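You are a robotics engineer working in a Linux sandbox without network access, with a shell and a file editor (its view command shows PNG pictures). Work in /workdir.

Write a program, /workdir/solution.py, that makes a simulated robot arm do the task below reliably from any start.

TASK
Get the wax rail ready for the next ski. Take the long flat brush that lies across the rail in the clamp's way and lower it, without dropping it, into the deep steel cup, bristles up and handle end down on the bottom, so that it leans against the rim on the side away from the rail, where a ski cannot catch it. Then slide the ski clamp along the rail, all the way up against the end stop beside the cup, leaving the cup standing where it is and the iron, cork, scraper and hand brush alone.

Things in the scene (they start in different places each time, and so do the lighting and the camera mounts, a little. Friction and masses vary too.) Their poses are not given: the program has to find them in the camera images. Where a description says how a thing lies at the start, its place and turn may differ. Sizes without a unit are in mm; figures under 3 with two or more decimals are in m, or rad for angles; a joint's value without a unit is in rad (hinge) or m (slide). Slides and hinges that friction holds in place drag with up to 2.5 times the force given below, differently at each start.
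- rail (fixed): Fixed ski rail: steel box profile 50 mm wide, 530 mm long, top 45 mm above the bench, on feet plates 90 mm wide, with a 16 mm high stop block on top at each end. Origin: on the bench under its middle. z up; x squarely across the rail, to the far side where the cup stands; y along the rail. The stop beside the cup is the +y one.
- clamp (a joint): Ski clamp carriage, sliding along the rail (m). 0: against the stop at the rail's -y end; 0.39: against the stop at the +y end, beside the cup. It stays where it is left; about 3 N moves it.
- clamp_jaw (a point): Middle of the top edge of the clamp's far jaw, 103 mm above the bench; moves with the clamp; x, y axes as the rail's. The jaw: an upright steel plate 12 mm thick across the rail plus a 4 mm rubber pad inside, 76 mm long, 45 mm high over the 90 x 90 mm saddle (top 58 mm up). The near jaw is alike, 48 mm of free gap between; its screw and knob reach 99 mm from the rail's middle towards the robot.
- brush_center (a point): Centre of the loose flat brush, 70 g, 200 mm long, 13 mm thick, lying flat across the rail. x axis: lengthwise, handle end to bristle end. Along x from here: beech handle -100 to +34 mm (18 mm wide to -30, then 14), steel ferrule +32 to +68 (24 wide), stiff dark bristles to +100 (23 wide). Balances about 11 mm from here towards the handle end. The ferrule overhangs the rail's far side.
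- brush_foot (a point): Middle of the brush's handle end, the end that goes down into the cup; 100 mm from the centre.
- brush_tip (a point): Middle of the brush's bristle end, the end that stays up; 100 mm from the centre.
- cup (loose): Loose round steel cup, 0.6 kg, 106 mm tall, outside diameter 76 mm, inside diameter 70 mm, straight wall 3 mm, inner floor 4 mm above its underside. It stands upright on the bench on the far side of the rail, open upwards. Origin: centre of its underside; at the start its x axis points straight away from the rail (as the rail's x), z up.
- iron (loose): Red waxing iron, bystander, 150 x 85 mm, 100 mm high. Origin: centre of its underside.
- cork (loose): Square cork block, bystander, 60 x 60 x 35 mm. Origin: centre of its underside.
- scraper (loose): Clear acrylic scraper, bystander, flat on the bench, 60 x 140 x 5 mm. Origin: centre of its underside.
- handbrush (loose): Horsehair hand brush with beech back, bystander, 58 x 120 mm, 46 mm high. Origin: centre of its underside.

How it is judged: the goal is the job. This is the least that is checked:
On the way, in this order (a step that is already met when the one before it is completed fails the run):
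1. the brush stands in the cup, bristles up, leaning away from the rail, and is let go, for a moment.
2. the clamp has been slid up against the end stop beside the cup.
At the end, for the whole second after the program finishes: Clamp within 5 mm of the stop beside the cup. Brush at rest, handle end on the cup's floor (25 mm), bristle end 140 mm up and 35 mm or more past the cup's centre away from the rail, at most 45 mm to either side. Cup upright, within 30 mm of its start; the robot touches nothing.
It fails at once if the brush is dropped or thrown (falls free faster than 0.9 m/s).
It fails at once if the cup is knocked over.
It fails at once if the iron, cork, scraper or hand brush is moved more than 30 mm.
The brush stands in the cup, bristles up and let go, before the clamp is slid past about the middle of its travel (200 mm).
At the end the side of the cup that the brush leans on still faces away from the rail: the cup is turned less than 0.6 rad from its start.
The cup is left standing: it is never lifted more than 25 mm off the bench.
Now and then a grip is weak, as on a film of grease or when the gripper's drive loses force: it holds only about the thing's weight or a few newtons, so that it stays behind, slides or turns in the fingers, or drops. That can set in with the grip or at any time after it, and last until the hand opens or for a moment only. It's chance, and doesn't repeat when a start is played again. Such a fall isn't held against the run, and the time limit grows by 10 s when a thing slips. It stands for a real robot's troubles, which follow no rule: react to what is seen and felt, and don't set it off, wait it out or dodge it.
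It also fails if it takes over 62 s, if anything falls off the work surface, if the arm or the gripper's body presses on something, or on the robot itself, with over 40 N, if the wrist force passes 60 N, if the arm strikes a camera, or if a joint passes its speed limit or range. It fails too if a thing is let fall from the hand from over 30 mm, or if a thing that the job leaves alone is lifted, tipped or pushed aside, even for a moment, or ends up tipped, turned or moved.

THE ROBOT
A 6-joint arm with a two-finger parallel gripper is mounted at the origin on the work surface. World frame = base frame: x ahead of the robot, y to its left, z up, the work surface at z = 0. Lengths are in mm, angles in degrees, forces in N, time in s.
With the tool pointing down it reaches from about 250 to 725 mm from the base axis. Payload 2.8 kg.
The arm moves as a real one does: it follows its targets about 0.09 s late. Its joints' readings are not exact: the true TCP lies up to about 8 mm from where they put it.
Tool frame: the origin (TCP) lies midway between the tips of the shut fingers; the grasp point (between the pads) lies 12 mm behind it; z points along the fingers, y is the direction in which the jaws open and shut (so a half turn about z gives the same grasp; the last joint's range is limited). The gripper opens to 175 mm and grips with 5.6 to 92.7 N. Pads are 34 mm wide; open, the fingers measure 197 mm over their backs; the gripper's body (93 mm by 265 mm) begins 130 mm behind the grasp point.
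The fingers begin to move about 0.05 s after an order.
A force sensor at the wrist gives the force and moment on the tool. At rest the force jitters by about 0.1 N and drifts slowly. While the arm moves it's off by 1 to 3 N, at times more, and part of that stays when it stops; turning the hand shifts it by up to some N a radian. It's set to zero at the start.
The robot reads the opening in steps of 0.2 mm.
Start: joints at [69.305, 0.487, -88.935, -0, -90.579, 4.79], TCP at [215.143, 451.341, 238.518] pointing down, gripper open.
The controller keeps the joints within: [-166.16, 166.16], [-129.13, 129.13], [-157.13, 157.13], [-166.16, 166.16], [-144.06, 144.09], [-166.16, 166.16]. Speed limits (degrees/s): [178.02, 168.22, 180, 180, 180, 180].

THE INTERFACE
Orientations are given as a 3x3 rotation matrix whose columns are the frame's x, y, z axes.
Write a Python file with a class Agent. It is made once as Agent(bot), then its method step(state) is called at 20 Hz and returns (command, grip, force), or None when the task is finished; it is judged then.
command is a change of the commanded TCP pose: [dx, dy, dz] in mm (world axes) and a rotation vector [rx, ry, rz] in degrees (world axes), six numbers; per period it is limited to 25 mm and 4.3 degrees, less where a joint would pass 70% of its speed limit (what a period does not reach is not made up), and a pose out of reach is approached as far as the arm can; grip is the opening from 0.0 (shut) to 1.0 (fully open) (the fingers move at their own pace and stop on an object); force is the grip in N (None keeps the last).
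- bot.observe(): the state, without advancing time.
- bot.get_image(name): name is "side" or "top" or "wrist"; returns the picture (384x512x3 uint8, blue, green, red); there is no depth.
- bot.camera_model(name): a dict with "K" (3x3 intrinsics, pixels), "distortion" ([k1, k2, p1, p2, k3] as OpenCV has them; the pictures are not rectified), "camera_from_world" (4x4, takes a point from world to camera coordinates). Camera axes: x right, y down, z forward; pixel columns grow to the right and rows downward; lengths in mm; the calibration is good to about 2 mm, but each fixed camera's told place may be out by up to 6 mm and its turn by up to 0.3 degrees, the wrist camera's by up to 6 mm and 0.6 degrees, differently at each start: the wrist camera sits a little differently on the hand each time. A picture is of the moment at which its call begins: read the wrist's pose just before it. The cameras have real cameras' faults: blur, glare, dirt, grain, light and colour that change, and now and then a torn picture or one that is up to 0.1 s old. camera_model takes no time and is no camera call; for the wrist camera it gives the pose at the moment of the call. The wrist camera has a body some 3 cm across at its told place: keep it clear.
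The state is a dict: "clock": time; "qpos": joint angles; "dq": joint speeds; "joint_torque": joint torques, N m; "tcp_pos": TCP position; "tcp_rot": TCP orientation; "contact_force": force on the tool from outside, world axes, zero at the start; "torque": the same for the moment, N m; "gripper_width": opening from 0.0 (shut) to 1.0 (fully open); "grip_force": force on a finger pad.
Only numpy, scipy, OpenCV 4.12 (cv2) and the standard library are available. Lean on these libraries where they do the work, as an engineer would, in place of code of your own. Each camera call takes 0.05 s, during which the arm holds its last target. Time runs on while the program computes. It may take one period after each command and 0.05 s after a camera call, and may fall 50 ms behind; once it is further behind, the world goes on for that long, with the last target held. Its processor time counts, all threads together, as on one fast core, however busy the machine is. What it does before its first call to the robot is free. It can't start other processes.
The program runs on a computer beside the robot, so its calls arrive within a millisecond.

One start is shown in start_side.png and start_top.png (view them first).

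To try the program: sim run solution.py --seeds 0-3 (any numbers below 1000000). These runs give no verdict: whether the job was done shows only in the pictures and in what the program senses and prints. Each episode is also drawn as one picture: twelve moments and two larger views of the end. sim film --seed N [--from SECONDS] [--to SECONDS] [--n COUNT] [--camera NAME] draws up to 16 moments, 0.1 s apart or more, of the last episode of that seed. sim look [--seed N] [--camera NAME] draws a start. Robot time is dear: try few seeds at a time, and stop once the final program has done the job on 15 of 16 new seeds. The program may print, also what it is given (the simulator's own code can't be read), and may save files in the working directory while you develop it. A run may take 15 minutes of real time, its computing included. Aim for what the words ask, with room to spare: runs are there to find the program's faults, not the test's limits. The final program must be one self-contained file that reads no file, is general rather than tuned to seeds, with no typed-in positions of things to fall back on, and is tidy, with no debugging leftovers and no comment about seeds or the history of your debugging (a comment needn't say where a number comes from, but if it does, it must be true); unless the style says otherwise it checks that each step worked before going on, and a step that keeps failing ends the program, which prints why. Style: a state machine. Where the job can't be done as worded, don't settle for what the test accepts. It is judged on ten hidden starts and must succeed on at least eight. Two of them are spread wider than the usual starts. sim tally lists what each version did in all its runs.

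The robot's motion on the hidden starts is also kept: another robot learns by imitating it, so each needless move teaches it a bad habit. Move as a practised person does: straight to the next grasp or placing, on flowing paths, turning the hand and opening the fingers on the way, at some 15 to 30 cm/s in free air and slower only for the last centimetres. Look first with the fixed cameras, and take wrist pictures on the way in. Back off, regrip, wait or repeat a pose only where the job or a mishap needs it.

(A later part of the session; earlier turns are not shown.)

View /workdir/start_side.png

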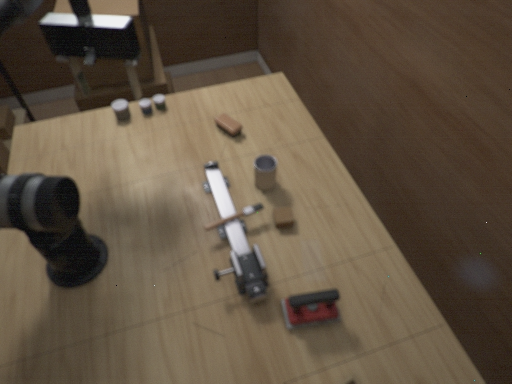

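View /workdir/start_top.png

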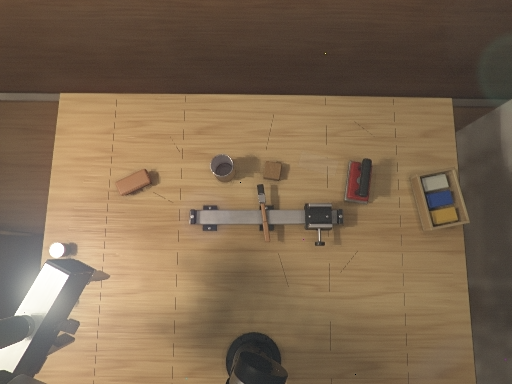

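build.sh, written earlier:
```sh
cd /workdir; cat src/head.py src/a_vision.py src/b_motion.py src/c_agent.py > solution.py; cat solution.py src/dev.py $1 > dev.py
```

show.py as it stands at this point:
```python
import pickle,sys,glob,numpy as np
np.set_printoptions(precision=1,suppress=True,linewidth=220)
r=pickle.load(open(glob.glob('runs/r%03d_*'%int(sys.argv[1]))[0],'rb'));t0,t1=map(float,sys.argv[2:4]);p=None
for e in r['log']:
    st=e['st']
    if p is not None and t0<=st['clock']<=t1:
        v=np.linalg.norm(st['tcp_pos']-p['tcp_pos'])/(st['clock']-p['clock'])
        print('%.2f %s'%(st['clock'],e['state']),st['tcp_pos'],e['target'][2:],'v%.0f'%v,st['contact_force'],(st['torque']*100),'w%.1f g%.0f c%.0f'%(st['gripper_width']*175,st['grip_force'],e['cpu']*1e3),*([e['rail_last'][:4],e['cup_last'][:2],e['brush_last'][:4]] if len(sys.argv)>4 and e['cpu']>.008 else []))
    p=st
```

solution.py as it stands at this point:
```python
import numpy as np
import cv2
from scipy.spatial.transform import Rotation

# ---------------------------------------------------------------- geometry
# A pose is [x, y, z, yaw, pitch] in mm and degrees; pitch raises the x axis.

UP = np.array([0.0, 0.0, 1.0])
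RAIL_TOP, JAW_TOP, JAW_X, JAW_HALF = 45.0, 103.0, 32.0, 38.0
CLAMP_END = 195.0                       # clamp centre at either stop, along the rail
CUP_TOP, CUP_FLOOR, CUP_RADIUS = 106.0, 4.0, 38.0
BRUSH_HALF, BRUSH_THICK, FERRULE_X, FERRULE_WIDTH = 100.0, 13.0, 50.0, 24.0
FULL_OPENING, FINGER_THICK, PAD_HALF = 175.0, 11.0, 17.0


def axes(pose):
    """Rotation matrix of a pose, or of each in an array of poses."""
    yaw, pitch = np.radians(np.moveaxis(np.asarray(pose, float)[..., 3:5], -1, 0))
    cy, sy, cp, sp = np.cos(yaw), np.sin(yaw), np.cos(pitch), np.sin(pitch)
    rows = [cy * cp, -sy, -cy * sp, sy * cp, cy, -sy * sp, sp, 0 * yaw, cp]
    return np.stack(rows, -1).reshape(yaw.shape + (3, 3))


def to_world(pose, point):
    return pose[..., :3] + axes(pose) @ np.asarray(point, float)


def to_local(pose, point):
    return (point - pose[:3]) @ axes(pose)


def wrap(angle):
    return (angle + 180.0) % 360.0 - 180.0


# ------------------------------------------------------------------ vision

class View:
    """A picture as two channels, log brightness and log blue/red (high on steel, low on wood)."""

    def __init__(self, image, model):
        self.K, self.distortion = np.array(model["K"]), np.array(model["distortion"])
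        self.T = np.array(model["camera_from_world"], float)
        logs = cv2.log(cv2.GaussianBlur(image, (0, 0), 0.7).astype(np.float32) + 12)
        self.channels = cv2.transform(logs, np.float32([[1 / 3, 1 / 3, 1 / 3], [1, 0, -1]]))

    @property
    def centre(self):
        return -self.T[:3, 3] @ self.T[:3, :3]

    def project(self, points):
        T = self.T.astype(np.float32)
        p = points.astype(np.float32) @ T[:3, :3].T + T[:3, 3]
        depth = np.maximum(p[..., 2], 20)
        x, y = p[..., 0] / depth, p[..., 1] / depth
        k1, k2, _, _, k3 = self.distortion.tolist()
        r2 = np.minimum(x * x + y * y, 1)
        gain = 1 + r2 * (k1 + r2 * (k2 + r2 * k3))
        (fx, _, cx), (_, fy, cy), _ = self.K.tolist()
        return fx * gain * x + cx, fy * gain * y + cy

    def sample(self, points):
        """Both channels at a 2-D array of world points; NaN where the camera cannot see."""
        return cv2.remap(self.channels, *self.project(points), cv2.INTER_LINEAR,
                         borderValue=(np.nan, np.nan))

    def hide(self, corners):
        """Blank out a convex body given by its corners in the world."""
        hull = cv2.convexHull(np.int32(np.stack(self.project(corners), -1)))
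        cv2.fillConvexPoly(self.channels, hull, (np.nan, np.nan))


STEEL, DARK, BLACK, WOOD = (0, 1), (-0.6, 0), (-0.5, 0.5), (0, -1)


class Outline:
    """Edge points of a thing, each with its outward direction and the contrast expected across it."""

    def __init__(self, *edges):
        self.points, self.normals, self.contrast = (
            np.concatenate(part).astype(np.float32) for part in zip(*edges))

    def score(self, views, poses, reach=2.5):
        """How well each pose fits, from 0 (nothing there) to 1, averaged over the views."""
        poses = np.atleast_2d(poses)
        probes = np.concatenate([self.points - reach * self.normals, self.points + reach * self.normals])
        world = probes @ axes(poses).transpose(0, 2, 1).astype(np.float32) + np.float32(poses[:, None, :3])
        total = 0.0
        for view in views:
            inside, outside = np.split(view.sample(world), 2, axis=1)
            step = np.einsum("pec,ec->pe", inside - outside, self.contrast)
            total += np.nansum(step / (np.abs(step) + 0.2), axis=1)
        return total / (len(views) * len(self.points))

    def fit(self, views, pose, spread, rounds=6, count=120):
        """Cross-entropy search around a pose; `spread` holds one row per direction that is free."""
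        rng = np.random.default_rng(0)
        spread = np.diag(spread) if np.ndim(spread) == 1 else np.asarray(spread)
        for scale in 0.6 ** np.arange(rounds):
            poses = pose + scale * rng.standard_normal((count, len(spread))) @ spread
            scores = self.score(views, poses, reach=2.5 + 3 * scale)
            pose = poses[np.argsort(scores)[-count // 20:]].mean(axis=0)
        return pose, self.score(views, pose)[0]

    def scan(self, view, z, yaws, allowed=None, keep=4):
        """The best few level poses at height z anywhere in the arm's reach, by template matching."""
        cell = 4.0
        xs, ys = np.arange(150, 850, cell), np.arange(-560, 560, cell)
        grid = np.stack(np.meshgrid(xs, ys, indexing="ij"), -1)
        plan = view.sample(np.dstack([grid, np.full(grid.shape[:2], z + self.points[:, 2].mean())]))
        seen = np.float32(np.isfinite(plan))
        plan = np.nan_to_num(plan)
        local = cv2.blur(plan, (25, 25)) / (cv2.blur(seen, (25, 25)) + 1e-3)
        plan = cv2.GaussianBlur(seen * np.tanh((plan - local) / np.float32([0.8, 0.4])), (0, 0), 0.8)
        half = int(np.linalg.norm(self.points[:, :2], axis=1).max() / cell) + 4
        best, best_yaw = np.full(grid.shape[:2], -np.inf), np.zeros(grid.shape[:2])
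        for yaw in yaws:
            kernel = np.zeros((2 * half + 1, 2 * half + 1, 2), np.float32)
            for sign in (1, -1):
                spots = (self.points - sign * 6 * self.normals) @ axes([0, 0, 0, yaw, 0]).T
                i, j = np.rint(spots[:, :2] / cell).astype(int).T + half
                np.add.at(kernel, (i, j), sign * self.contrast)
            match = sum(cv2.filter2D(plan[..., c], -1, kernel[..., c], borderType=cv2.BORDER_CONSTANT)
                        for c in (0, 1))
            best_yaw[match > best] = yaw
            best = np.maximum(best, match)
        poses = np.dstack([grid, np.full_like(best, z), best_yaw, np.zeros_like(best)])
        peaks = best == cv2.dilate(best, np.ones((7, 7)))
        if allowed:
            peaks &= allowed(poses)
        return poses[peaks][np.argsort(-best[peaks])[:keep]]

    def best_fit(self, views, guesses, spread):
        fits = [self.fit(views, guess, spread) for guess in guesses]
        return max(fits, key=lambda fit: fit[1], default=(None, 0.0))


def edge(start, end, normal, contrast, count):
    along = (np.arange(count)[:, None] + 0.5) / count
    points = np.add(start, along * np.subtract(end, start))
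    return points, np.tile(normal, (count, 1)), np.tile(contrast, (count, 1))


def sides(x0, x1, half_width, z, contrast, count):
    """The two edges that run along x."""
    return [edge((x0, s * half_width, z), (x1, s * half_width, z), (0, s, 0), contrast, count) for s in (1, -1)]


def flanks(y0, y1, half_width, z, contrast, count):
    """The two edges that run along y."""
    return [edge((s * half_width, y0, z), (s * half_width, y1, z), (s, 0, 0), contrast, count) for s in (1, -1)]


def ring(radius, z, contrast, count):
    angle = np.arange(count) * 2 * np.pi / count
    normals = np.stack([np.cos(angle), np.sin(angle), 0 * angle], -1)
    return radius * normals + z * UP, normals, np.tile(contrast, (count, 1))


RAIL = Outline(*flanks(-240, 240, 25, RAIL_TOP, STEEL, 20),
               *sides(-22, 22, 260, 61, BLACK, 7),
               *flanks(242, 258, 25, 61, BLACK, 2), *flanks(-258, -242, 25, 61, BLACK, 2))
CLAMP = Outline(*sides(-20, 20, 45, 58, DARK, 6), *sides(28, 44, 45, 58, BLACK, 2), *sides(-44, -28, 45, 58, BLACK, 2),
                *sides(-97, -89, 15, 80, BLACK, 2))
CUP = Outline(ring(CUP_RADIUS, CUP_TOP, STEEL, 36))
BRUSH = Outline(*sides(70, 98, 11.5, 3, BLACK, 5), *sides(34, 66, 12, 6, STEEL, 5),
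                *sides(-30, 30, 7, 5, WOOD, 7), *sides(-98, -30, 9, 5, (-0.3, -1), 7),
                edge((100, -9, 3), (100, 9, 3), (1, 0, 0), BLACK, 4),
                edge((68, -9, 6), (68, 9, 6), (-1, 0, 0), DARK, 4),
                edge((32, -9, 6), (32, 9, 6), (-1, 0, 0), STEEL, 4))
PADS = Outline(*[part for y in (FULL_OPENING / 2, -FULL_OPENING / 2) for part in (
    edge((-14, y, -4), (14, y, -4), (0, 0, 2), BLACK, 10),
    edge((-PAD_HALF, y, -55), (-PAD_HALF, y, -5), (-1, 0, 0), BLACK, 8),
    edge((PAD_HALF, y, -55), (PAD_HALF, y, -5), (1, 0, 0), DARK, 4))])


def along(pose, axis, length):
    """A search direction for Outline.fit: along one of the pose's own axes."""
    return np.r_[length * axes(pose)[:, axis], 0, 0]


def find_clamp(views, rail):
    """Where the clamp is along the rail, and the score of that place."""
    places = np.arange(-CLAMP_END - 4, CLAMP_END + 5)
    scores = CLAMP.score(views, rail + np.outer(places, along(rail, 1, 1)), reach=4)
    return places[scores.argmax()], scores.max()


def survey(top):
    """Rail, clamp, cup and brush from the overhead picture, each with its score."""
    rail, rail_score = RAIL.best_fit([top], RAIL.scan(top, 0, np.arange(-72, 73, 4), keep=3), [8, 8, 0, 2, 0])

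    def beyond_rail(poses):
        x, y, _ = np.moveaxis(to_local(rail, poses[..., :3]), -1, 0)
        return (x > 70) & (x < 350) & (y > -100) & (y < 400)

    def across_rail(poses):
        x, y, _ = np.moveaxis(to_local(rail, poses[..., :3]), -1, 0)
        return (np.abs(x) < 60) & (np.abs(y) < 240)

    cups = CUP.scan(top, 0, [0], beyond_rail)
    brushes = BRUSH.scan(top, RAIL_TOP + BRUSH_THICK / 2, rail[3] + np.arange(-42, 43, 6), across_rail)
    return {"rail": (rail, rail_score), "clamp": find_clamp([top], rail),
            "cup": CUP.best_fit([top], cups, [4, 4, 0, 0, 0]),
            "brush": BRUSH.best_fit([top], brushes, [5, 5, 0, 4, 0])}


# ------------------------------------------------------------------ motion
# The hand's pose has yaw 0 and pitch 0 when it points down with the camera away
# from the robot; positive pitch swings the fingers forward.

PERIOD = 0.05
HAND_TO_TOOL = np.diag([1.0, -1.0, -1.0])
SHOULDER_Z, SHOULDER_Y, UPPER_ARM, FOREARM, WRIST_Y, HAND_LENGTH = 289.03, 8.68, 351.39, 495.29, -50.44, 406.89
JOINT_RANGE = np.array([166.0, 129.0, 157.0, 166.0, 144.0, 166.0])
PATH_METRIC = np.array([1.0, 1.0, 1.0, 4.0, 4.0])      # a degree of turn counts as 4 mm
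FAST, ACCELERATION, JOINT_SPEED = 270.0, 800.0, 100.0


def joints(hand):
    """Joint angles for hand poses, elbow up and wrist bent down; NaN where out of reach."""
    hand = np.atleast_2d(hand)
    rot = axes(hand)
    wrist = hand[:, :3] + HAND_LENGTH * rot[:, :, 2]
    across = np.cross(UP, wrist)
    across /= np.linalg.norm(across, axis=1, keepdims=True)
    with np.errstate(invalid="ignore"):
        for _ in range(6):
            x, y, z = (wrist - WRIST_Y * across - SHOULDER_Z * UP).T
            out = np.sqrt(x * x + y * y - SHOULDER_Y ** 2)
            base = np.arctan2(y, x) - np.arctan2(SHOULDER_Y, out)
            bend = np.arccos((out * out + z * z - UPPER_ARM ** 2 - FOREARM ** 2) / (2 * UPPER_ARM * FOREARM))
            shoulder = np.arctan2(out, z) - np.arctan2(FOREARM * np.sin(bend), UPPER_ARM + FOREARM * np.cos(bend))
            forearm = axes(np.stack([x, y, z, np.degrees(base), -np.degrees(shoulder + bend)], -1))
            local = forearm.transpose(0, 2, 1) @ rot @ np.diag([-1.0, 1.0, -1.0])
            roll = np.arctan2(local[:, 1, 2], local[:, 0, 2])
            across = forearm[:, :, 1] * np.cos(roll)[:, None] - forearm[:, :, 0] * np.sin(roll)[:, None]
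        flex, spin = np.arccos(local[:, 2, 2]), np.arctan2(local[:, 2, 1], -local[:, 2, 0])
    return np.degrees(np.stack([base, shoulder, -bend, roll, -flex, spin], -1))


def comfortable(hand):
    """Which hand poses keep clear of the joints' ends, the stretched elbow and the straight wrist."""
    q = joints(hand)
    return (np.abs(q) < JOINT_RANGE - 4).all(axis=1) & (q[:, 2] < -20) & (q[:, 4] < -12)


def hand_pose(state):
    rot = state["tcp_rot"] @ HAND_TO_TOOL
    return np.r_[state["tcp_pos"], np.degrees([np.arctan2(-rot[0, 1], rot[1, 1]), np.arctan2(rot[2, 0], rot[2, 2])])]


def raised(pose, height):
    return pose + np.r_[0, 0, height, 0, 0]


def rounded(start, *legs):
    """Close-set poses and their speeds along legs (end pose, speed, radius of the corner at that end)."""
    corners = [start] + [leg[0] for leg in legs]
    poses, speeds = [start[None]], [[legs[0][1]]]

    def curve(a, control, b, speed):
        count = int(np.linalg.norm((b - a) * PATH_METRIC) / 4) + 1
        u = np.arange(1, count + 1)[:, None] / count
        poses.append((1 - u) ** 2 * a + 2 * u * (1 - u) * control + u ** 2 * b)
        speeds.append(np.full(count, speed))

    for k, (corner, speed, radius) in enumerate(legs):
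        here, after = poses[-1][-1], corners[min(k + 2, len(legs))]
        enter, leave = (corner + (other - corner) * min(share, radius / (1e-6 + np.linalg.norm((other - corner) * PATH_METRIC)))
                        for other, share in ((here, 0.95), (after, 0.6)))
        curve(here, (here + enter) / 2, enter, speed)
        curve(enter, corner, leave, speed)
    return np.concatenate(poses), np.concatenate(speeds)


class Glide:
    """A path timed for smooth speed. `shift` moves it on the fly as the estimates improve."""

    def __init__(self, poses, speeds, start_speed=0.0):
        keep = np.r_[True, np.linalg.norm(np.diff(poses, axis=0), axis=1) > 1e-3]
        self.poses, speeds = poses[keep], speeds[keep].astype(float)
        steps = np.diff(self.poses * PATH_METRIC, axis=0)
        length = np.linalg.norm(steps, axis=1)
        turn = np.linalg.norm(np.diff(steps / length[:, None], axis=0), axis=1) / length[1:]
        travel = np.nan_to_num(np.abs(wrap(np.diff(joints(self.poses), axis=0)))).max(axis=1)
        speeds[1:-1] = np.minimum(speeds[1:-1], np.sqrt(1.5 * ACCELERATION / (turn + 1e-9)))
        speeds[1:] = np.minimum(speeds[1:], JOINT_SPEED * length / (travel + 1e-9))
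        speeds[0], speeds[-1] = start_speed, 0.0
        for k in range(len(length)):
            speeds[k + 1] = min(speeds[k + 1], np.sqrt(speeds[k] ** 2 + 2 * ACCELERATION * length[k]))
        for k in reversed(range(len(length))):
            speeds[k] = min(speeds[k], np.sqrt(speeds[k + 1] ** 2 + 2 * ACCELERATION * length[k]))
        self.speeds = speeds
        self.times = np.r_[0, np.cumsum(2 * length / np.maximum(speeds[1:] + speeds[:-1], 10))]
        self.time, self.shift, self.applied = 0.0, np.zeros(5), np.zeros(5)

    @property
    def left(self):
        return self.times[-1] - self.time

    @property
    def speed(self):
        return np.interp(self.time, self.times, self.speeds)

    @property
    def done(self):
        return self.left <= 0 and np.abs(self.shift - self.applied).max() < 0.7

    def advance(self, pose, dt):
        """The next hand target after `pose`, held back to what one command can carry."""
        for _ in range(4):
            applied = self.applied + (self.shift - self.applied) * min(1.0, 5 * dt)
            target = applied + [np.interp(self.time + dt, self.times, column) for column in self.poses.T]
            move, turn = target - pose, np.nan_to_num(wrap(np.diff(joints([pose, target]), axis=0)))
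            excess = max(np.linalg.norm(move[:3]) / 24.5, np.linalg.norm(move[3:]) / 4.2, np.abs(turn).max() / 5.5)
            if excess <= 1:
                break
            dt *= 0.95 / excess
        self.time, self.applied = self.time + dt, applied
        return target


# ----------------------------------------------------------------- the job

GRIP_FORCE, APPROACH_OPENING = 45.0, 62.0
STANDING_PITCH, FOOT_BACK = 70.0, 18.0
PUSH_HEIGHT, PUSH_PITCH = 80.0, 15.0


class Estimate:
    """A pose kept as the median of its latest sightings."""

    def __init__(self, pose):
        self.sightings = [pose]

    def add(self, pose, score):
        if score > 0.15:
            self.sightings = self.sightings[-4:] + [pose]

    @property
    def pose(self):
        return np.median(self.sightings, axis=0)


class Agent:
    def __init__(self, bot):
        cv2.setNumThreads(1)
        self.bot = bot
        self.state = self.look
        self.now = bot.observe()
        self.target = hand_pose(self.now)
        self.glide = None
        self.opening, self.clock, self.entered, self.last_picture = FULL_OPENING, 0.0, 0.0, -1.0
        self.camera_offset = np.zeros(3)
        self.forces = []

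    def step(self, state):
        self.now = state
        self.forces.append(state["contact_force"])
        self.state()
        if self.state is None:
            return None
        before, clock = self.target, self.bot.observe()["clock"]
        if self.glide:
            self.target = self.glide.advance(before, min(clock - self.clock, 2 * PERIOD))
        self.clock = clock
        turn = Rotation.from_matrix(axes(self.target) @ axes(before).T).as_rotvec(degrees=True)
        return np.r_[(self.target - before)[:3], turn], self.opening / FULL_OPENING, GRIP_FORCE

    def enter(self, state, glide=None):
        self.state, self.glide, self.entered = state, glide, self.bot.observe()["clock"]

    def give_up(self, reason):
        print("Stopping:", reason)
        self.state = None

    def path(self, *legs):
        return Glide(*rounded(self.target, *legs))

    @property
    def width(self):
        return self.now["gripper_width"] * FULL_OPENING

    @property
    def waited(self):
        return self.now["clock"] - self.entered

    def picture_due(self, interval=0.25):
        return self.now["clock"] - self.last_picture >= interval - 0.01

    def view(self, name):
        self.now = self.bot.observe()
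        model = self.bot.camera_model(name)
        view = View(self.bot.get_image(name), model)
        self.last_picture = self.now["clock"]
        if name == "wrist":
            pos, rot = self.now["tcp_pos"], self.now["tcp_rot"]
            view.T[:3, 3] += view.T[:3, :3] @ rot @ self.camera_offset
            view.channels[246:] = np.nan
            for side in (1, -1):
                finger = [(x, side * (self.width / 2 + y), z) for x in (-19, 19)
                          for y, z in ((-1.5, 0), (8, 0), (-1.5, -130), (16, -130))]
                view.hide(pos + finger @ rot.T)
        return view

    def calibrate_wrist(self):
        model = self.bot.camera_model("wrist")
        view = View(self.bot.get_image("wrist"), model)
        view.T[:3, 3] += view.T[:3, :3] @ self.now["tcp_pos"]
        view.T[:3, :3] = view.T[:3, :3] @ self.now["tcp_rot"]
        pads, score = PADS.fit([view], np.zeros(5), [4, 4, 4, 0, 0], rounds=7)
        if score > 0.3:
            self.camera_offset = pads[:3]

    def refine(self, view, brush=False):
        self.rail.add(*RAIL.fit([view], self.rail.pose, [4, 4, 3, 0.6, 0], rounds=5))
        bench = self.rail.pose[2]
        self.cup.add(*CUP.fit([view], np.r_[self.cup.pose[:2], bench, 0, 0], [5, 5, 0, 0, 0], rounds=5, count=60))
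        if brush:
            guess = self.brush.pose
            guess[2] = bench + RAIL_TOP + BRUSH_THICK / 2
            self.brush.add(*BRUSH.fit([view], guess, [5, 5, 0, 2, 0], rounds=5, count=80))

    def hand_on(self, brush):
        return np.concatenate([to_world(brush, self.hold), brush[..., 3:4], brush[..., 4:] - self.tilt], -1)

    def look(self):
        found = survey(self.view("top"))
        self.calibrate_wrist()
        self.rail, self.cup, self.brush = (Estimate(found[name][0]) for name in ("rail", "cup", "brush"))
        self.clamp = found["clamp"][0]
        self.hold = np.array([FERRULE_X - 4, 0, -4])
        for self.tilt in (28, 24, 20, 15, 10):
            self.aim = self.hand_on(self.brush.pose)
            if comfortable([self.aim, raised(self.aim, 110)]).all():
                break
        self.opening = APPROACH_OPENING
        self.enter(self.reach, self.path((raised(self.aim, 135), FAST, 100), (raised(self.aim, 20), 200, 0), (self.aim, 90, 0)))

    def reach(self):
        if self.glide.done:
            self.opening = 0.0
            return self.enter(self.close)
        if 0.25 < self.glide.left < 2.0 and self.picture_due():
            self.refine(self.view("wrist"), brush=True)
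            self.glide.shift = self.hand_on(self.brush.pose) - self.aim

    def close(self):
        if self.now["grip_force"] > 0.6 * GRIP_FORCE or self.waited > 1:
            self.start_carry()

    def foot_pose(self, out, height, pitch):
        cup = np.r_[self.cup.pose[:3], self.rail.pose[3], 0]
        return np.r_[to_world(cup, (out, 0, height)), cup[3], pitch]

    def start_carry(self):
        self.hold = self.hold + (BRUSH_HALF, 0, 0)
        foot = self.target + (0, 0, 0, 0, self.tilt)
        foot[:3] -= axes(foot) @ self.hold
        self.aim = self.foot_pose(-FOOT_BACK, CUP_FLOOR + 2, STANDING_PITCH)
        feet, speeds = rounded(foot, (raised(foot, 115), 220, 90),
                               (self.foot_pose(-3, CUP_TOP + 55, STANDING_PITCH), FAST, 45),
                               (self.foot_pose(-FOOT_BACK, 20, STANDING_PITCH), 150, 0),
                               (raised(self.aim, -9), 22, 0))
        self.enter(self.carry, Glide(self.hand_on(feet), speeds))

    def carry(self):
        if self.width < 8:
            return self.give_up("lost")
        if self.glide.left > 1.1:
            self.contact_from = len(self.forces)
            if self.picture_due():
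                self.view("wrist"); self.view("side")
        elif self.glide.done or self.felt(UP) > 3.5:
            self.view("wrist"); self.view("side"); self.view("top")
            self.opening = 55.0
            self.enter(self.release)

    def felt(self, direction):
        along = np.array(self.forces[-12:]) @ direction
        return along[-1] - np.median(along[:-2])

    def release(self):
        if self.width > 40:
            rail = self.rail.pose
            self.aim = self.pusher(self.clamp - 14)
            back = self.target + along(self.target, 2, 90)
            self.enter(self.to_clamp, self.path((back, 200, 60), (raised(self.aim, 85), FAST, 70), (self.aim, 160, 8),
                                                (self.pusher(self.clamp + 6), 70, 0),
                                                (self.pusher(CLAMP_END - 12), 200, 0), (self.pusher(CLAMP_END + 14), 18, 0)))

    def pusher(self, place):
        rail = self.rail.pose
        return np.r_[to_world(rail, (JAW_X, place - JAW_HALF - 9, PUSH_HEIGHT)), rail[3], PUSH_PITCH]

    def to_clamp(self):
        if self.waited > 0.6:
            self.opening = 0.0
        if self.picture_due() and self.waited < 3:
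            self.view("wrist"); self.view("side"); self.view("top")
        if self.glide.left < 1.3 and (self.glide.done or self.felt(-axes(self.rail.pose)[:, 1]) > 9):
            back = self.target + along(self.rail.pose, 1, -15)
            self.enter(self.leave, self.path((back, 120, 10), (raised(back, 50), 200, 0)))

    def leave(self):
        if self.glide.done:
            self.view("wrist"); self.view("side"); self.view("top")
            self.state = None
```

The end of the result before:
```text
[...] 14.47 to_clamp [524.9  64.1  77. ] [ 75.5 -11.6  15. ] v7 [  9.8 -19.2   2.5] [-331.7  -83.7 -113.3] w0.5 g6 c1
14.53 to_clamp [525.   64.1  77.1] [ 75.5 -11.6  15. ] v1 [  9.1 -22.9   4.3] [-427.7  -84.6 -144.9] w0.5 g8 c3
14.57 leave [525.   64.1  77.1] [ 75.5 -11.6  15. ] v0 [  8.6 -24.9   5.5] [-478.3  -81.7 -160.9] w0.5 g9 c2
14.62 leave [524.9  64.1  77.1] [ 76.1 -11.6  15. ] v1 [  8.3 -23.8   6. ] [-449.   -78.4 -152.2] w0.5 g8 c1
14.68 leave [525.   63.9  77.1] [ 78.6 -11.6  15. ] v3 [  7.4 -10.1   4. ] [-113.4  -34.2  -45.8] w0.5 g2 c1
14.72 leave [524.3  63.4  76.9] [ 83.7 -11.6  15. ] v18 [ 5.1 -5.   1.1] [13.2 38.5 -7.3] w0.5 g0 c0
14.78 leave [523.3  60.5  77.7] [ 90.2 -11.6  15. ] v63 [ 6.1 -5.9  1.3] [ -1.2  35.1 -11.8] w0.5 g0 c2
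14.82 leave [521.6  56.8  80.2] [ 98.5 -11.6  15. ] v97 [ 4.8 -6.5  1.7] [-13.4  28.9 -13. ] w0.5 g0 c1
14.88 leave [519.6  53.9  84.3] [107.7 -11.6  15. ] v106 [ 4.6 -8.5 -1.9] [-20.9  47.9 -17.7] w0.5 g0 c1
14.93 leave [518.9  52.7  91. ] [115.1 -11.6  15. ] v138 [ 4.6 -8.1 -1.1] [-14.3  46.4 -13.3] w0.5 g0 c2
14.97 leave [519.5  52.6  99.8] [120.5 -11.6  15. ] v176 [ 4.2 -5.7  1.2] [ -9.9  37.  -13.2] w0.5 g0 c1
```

```bash
cd /workdir; cat > ims.py <<'E'
import pickle,sys,glob,numpy as np,cv2
exec(open('solution.py').read())
r=pickle.load(open(glob.glob('runs/r%03d_*'%int(sys.argv[1]))[0],'rb'));t0,t1=map(float,sys.argv[2:4]);stp=int(sys.argv[4]) if len(sys.argv)>4 else 1
rows=[]
for n in ('wrist','side','top'):
    o=[]
    for e in [e for e in r['im'] if e['name']==n and t0<=e['st']['clock']<=t1][::stp]:
        v=View(e['im'],e['m']);u,w=v.project(e['st']['tcp_pos'][None])
        im=cv2.resize(cv2.getRectSubPix(e['im'],(130,130),(float(u[0]),float(w[0])-(10 if n=='wrist' else 0))),(320,320),interpolation=cv2.INTER_CUBIC)
        cv2.putText(im,'%.2f %s'%(e['st']['clock'],e['state']),(3,14),0,.5,(0,255,0));o.append(im)
    while len(o)%6: o.append(np.zeros((320,320,3),'u1'))
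    rows+=[np.hstack(o[i:i+6]) for i in range(0,len(o),6)]
cv2.imwrite('o.png',np.vstack(rows))
E
python3 ims.py 1 3.6 8.2
```

View /workdir/o.png

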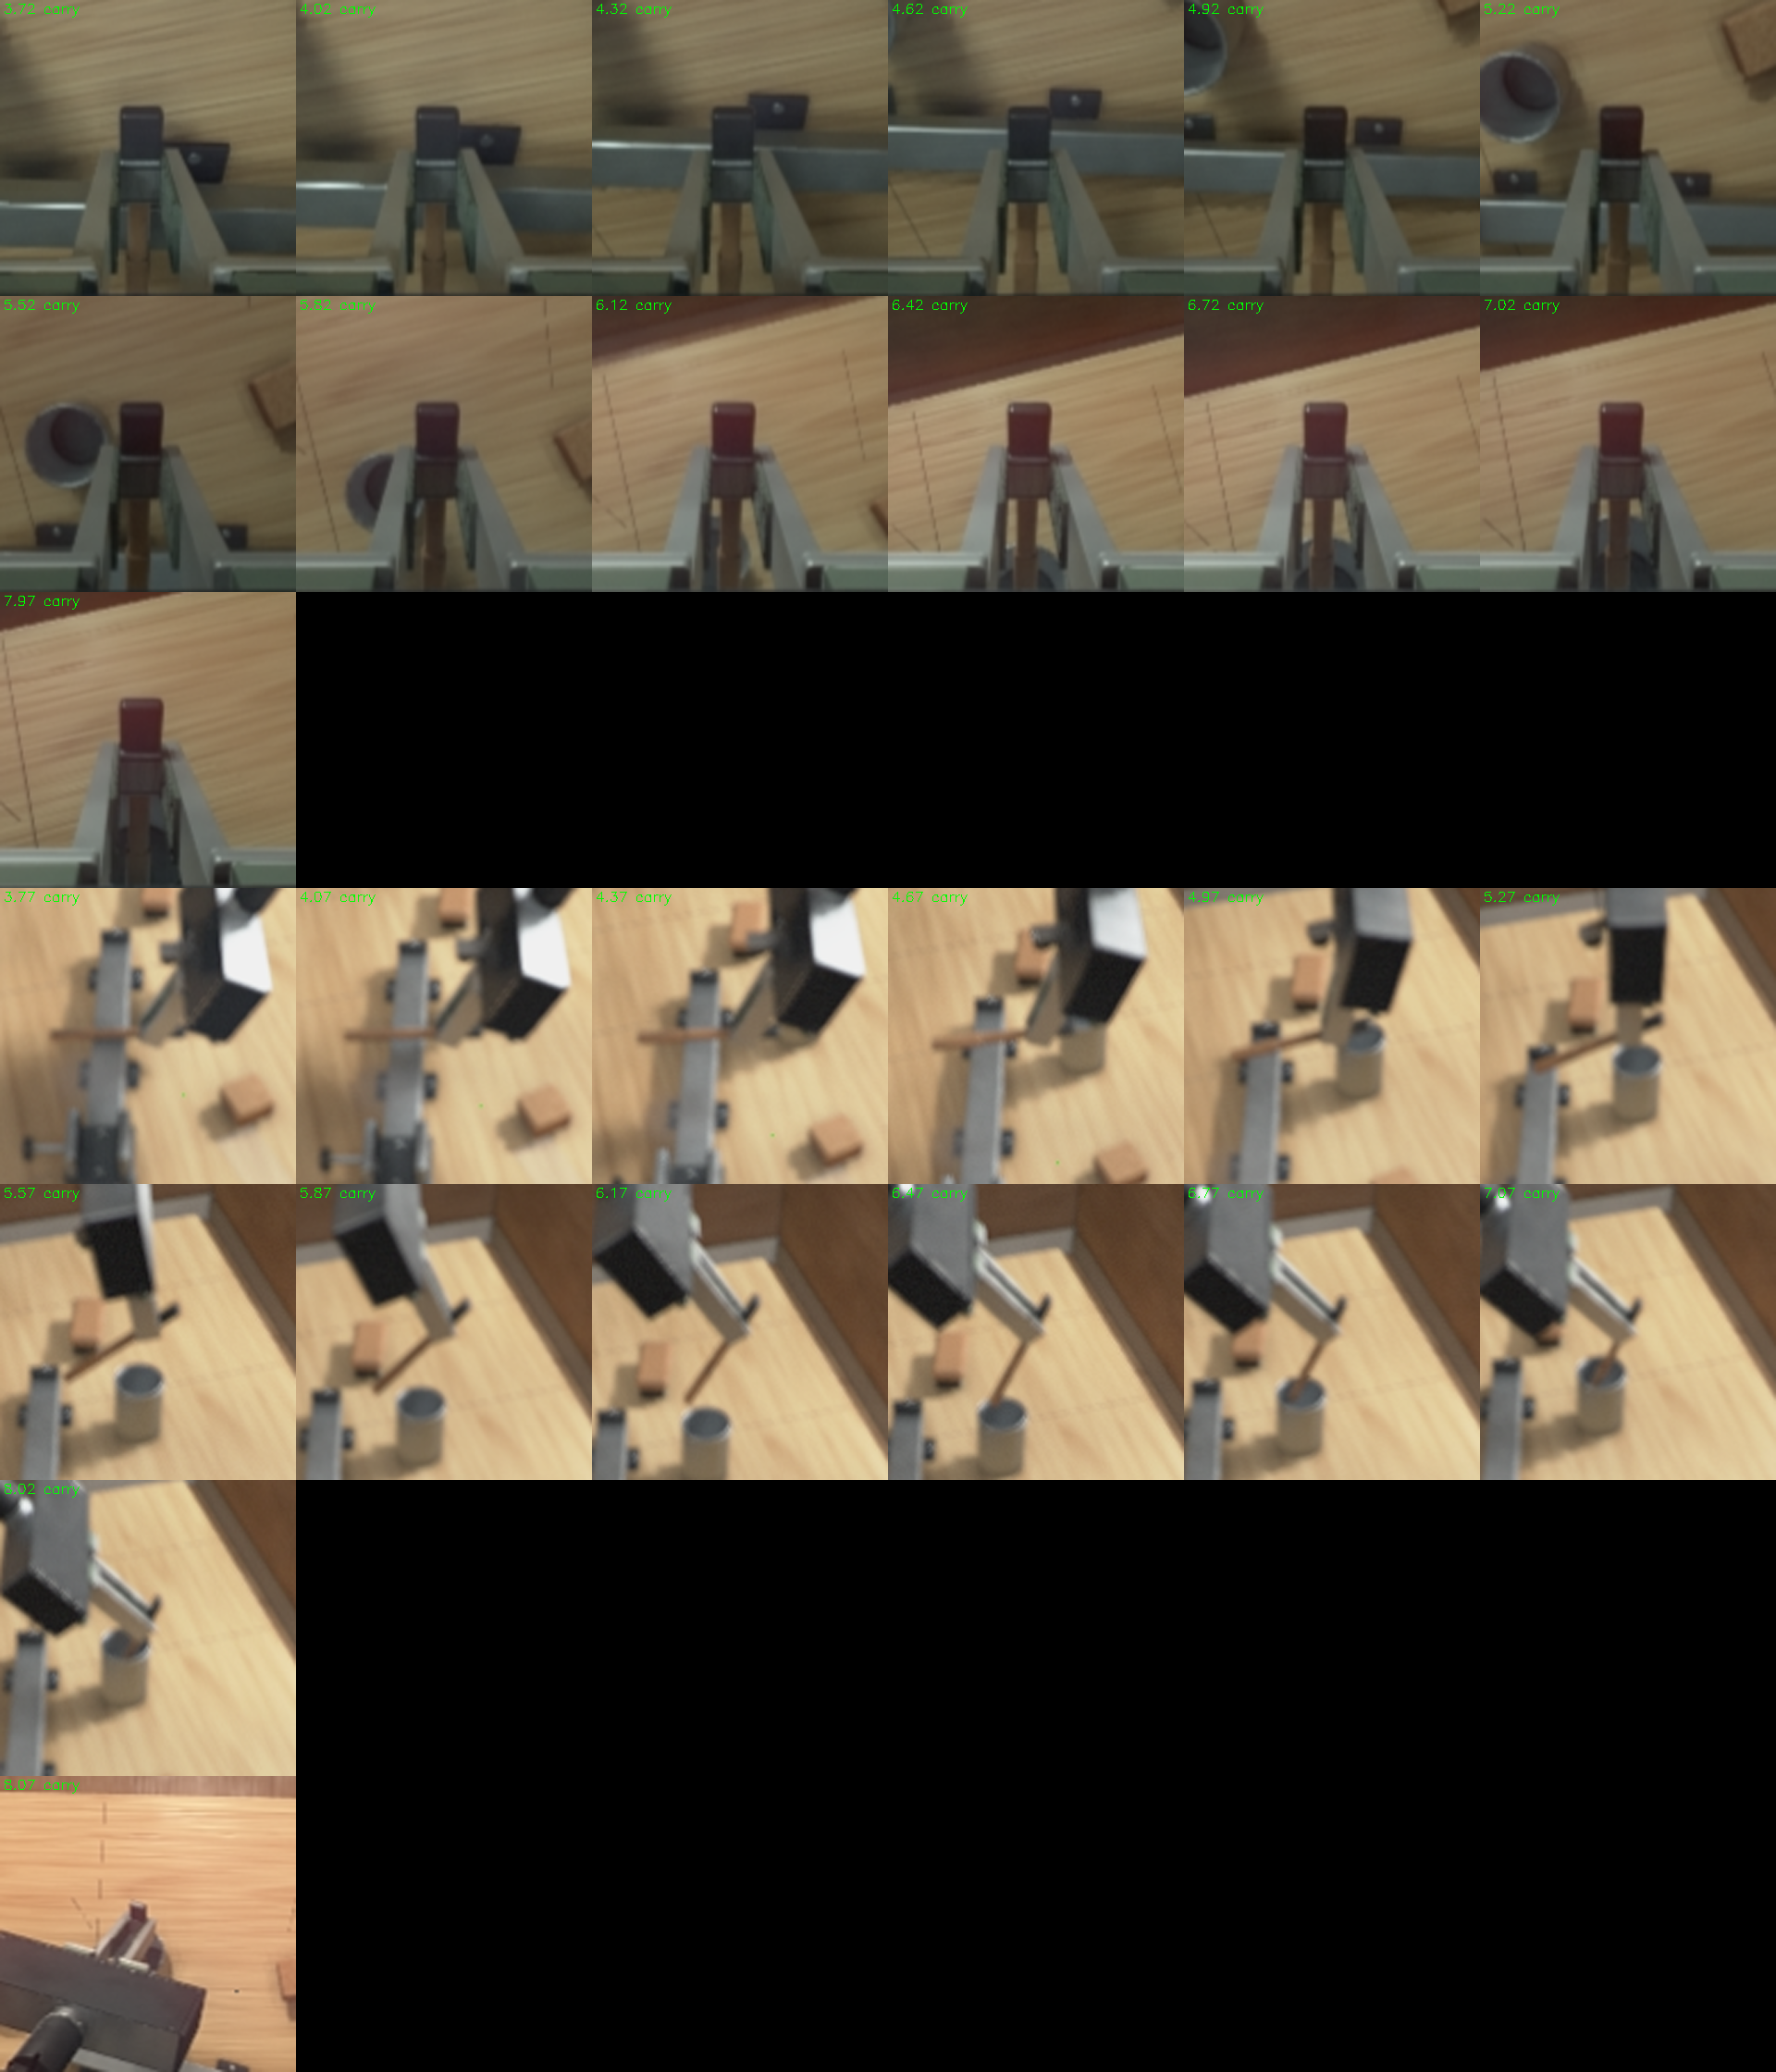

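```bash
cd /workdir; python3 - <<'E'
s=open('src/c_agent.py').read()
s=s.replace('''return self.give_up("lost")''','''self.opening = 120.0
            rail = self.rail.pose
            print("LOST")
            return self.enter(self.leave, self.path((np.r_[to_world(rail, (0, 60, 230)), rail[3], 0], 200, 0)))''')
open('src/c_agent.py','w').write(s)
E
sh build.sh; sim run dev.py --seeds 2-11 | grep -v -e reach -e printed -e drawn -e END -e to_clamp
cat > sheet.py <<'E'
import pickle,sys,glob,numpy as np,cv2
exec(open('solution.py').read())
rows=[]
for k in range(int(sys.argv[1]),int(sys.argv[2])+1):
    r=pickle.load(open(glob.glob('runs/r%03d_*'%k)[0],'rb'));o=[]
    W=[e for e in r['im'] if e['name']=='wrist' and e['state'] in('carry','lower')]
    for i in np.linspace(0,len(W)-1,8).astype(int):
        e=W[i];im=cv2.resize(e['im'][160:260,212:312],(170,170),interpolation=cv2.INTER_CUBIC);cv2.putText(im,'%d %.2f'%(k,e['st']['clock']),(3,14),0,.5,(0,255,0));o.append(im)
    e=[e for e in r['im'] if e['name']=='wrist'][-1];o.append(cv2.resize(e['im'][:260,60:],(296,170),interpolation=cv2.INTER_AREA))
    rows.append(np.hstack(o))
cv2.imwrite('o.png',np.vstack(rows))
E
python3 sheet.py 2 11; ls runs
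```

View /workdir/o.png

```text
seed 2: ran (16.96 s, 0.26 s of it while the program computed)
  peaks (forces smoothed over 0.04 s; joint_speed as a share of its limit): {'wrist_N': 16.64, 'joint_speed': 0.35}
    3.76 close tcp [536.  -68.6  55.3] w 61.9 gf 0
    4.01 carry tcp [536.1 -68.2  51.5] w 23.6 gf 45
    8.31 release tcp [694.   81.9 145.4] w 23.3 gf 45
    14.86 leave tcp [523.5  90.7  76.7] w 0.5 gf 7
    log /workdir/runs/r005_13855.pkl
seed 3: ran (16.98 s, 0.23 s of it while the program computed)
  peaks (forces smoothed over 0.04 s; joint_speed as a share of its limit): {'wrist_N': 18.24, 'joint_speed': 0.36}
    3.58 close tcp [517.2 -60.7  47.9] w 61.9 gf 0
    3.83 carry tcp [517.3 -60.1  44.8] w 23.8 gf 42
    8.18 release tcp [631.   79.4 135.7] w 23.8 gf 45
    14.88 leave tcp [477.5  59.6  77.7] w 0.5 gf 8
    log /workdir/runs/r002_13856.pkl
seed 4: ran (16.67 s, 0.22 s of it while the program computed)
  peaks (forces smoothed over 0.04 s; joint_speed as a share of its limit): {'wrist_N': 19.84, 'joint_speed': 0.37}
    3.47 close tcp [544.6 -17.2  47.9] w 61.9 gf 0
    3.72 carry tcp [544.7 -16.7  45.1] w 23.8 gf 43
    8.12 release tcp [665.5 138.4 135.8] w 23.8 gf 45
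    14.57 leave tcp [507.   77.3  78.5] w 0.5 gf 9
    log /workdir/runs/r003_13858.pkl
seed 5: ran (17.42 s, 0.22 s of it while the program computed)
  peaks (forces smoothed over 0.04 s; joint_speed as a share of its limit): {'wrist_N': 19.61, 'joint_speed': 0.37}
    3.62 close tcp [537.  -35.2  51.4] w 61.9 gf 0
    3.87 carry tcp [537.  -34.1  46.7] w 23.8 gf 42
    8.37 release tcp [685.8 134.6 137.8] w 23.8 gf 45
    15.32 leave tcp [507.9 111.9  76.9] w 0.5 gf 9
    log /workdir/runs/r004_13860.pkl
seed 6: ran (15.75 s, 0.15 s of it while the program computed)
  peaks (forces smoothed over 0.04 s; joint_speed as a share of its limit): {'wrist_N': 16.26, 'joint_speed': 0.4}
    2.95 close tcp [543.2 149.7  48.4] w 61.9 gf 0
    3.20 carry tcp [542.9 150.4  44.8] w 23.8 gf 42
    7.60 release tcp [644.8 291.8 135.2] w 23.8 gf 45
    13.65 leave tcp [476.8 238.6  78.1] w 0.5 gf 7
    log /workdir/runs/r006_27763.pkl
seed 7: ran (16.73 s, 0.23 s of it while the program computed)
  peaks (forces smoothed over 0.04 s; joint_speed as a share of its limit): {'wrist_N': 14.82, 'joint_speed': 0.4}
    3.48 close tcp [615.7  39.   53.4] w 61.9 gf 0
    3.73 carry tcp [615.6  38.7  49.5] w 23.6 gf 45
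    8.03 release tcp [716.7 209.6 143.2] w 23.6 gf 45
    14.63 leave tcp [555.1 181.1  79.9] w 0.5 gf 7
    log /workdir/runs/r007_28005.pkl
seed 8: ran (16.29 s, 0.24 s of it while the program computed)
  peaks (forces smoothed over 0.04 s; joint_speed as a share of its limit): {'wrist_N': 17.35, 'joint_speed': 0.34}
    3.24 close tcp [501.  117.3  47.1] w 61.9 gf 0
    3.49 carry tcp [500.9 117.6  44.4] w 23.8 gf 45
    7.79 release tcp [636.9 256.2 137.6] w 23.8 gf 45
    14.19 leave tcp [470.6 260.7  74.4] w 0.5 gf 7
    log /workdir/runs/r008_28008.pkl
seed 9: ran (17.52 s, 0.37 s of it while the program computed)
  peaks (forces smoothed over 0.04 s; joint_speed as a share of its limit): {'wrist_N': 20.8, 'joint_speed': 0.35}
    4.17 close tcp [ 510.9 -151.4   48.7] w 61.9 gf 0
    4.42 carry tcp [ 510.8 -151.4   44.6] w 23.8 gf 43
    8.72 release tcp [728.1 -92.5 139.2] w 23.8 gf 45
    15.42 leave tcp [573.5 -12.6  76.4] w 0.5 gf 9
    log /workdir/runs/r009_28111.pkl
seed 10: ran (16.82 s, 0.23 s of it while the program computed)
  peaks (forces smoothed over 0.04 s; joint_speed as a share of its limit): {'wrist_N': 16.53, 'joint_speed': 0.37}
    3.67 close tcp [548.  -47.3  45.6] w 61.9 gf 0
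    3.92 carry tcp [548.1 -46.7  42.8] w 23.8 gf 43
    8.22 release tcp [706.4  98.2 135.8] w 23.8 gf 45
    14.72 leave tcp [527.   71.5  74.8] w 0.5 gf 7
    log /workdir/runs/r010_9182.pkl
seed 11: ran (16.83 s, 0.23 s of it while the program computed)
  peaks (forces smoothed over 0.04 s; joint_speed as a share of its limit): {'wrist_N': 20.27, 'joint_speed': 0.37}
    3.03 close tcp [493.1  90.6  50.4] w 61.9 gf 0
    3.28 carry tcp [493.2  90.9  48. ] w 23.8 gf 43
    7.68 release tcp [590.  263.5 139.4] w 23.8 gf 45
    14.73 leave tcp [428.5 223.9  82.7] w 0.5 gf 9
    log /workdir/runs/r011_9841.pkl
10 run
r000_5531.pkl
r001_5530.pkl
r002_13856.pkl
r003_13858.pkl
r004_13860.pkl
r005_13855.pkl
r006_27763.pkl
r007_28005.pkl
r008_28008.pkl
r009_28111.pkl
r010_9182.pkl
r011_9841.pkl
```

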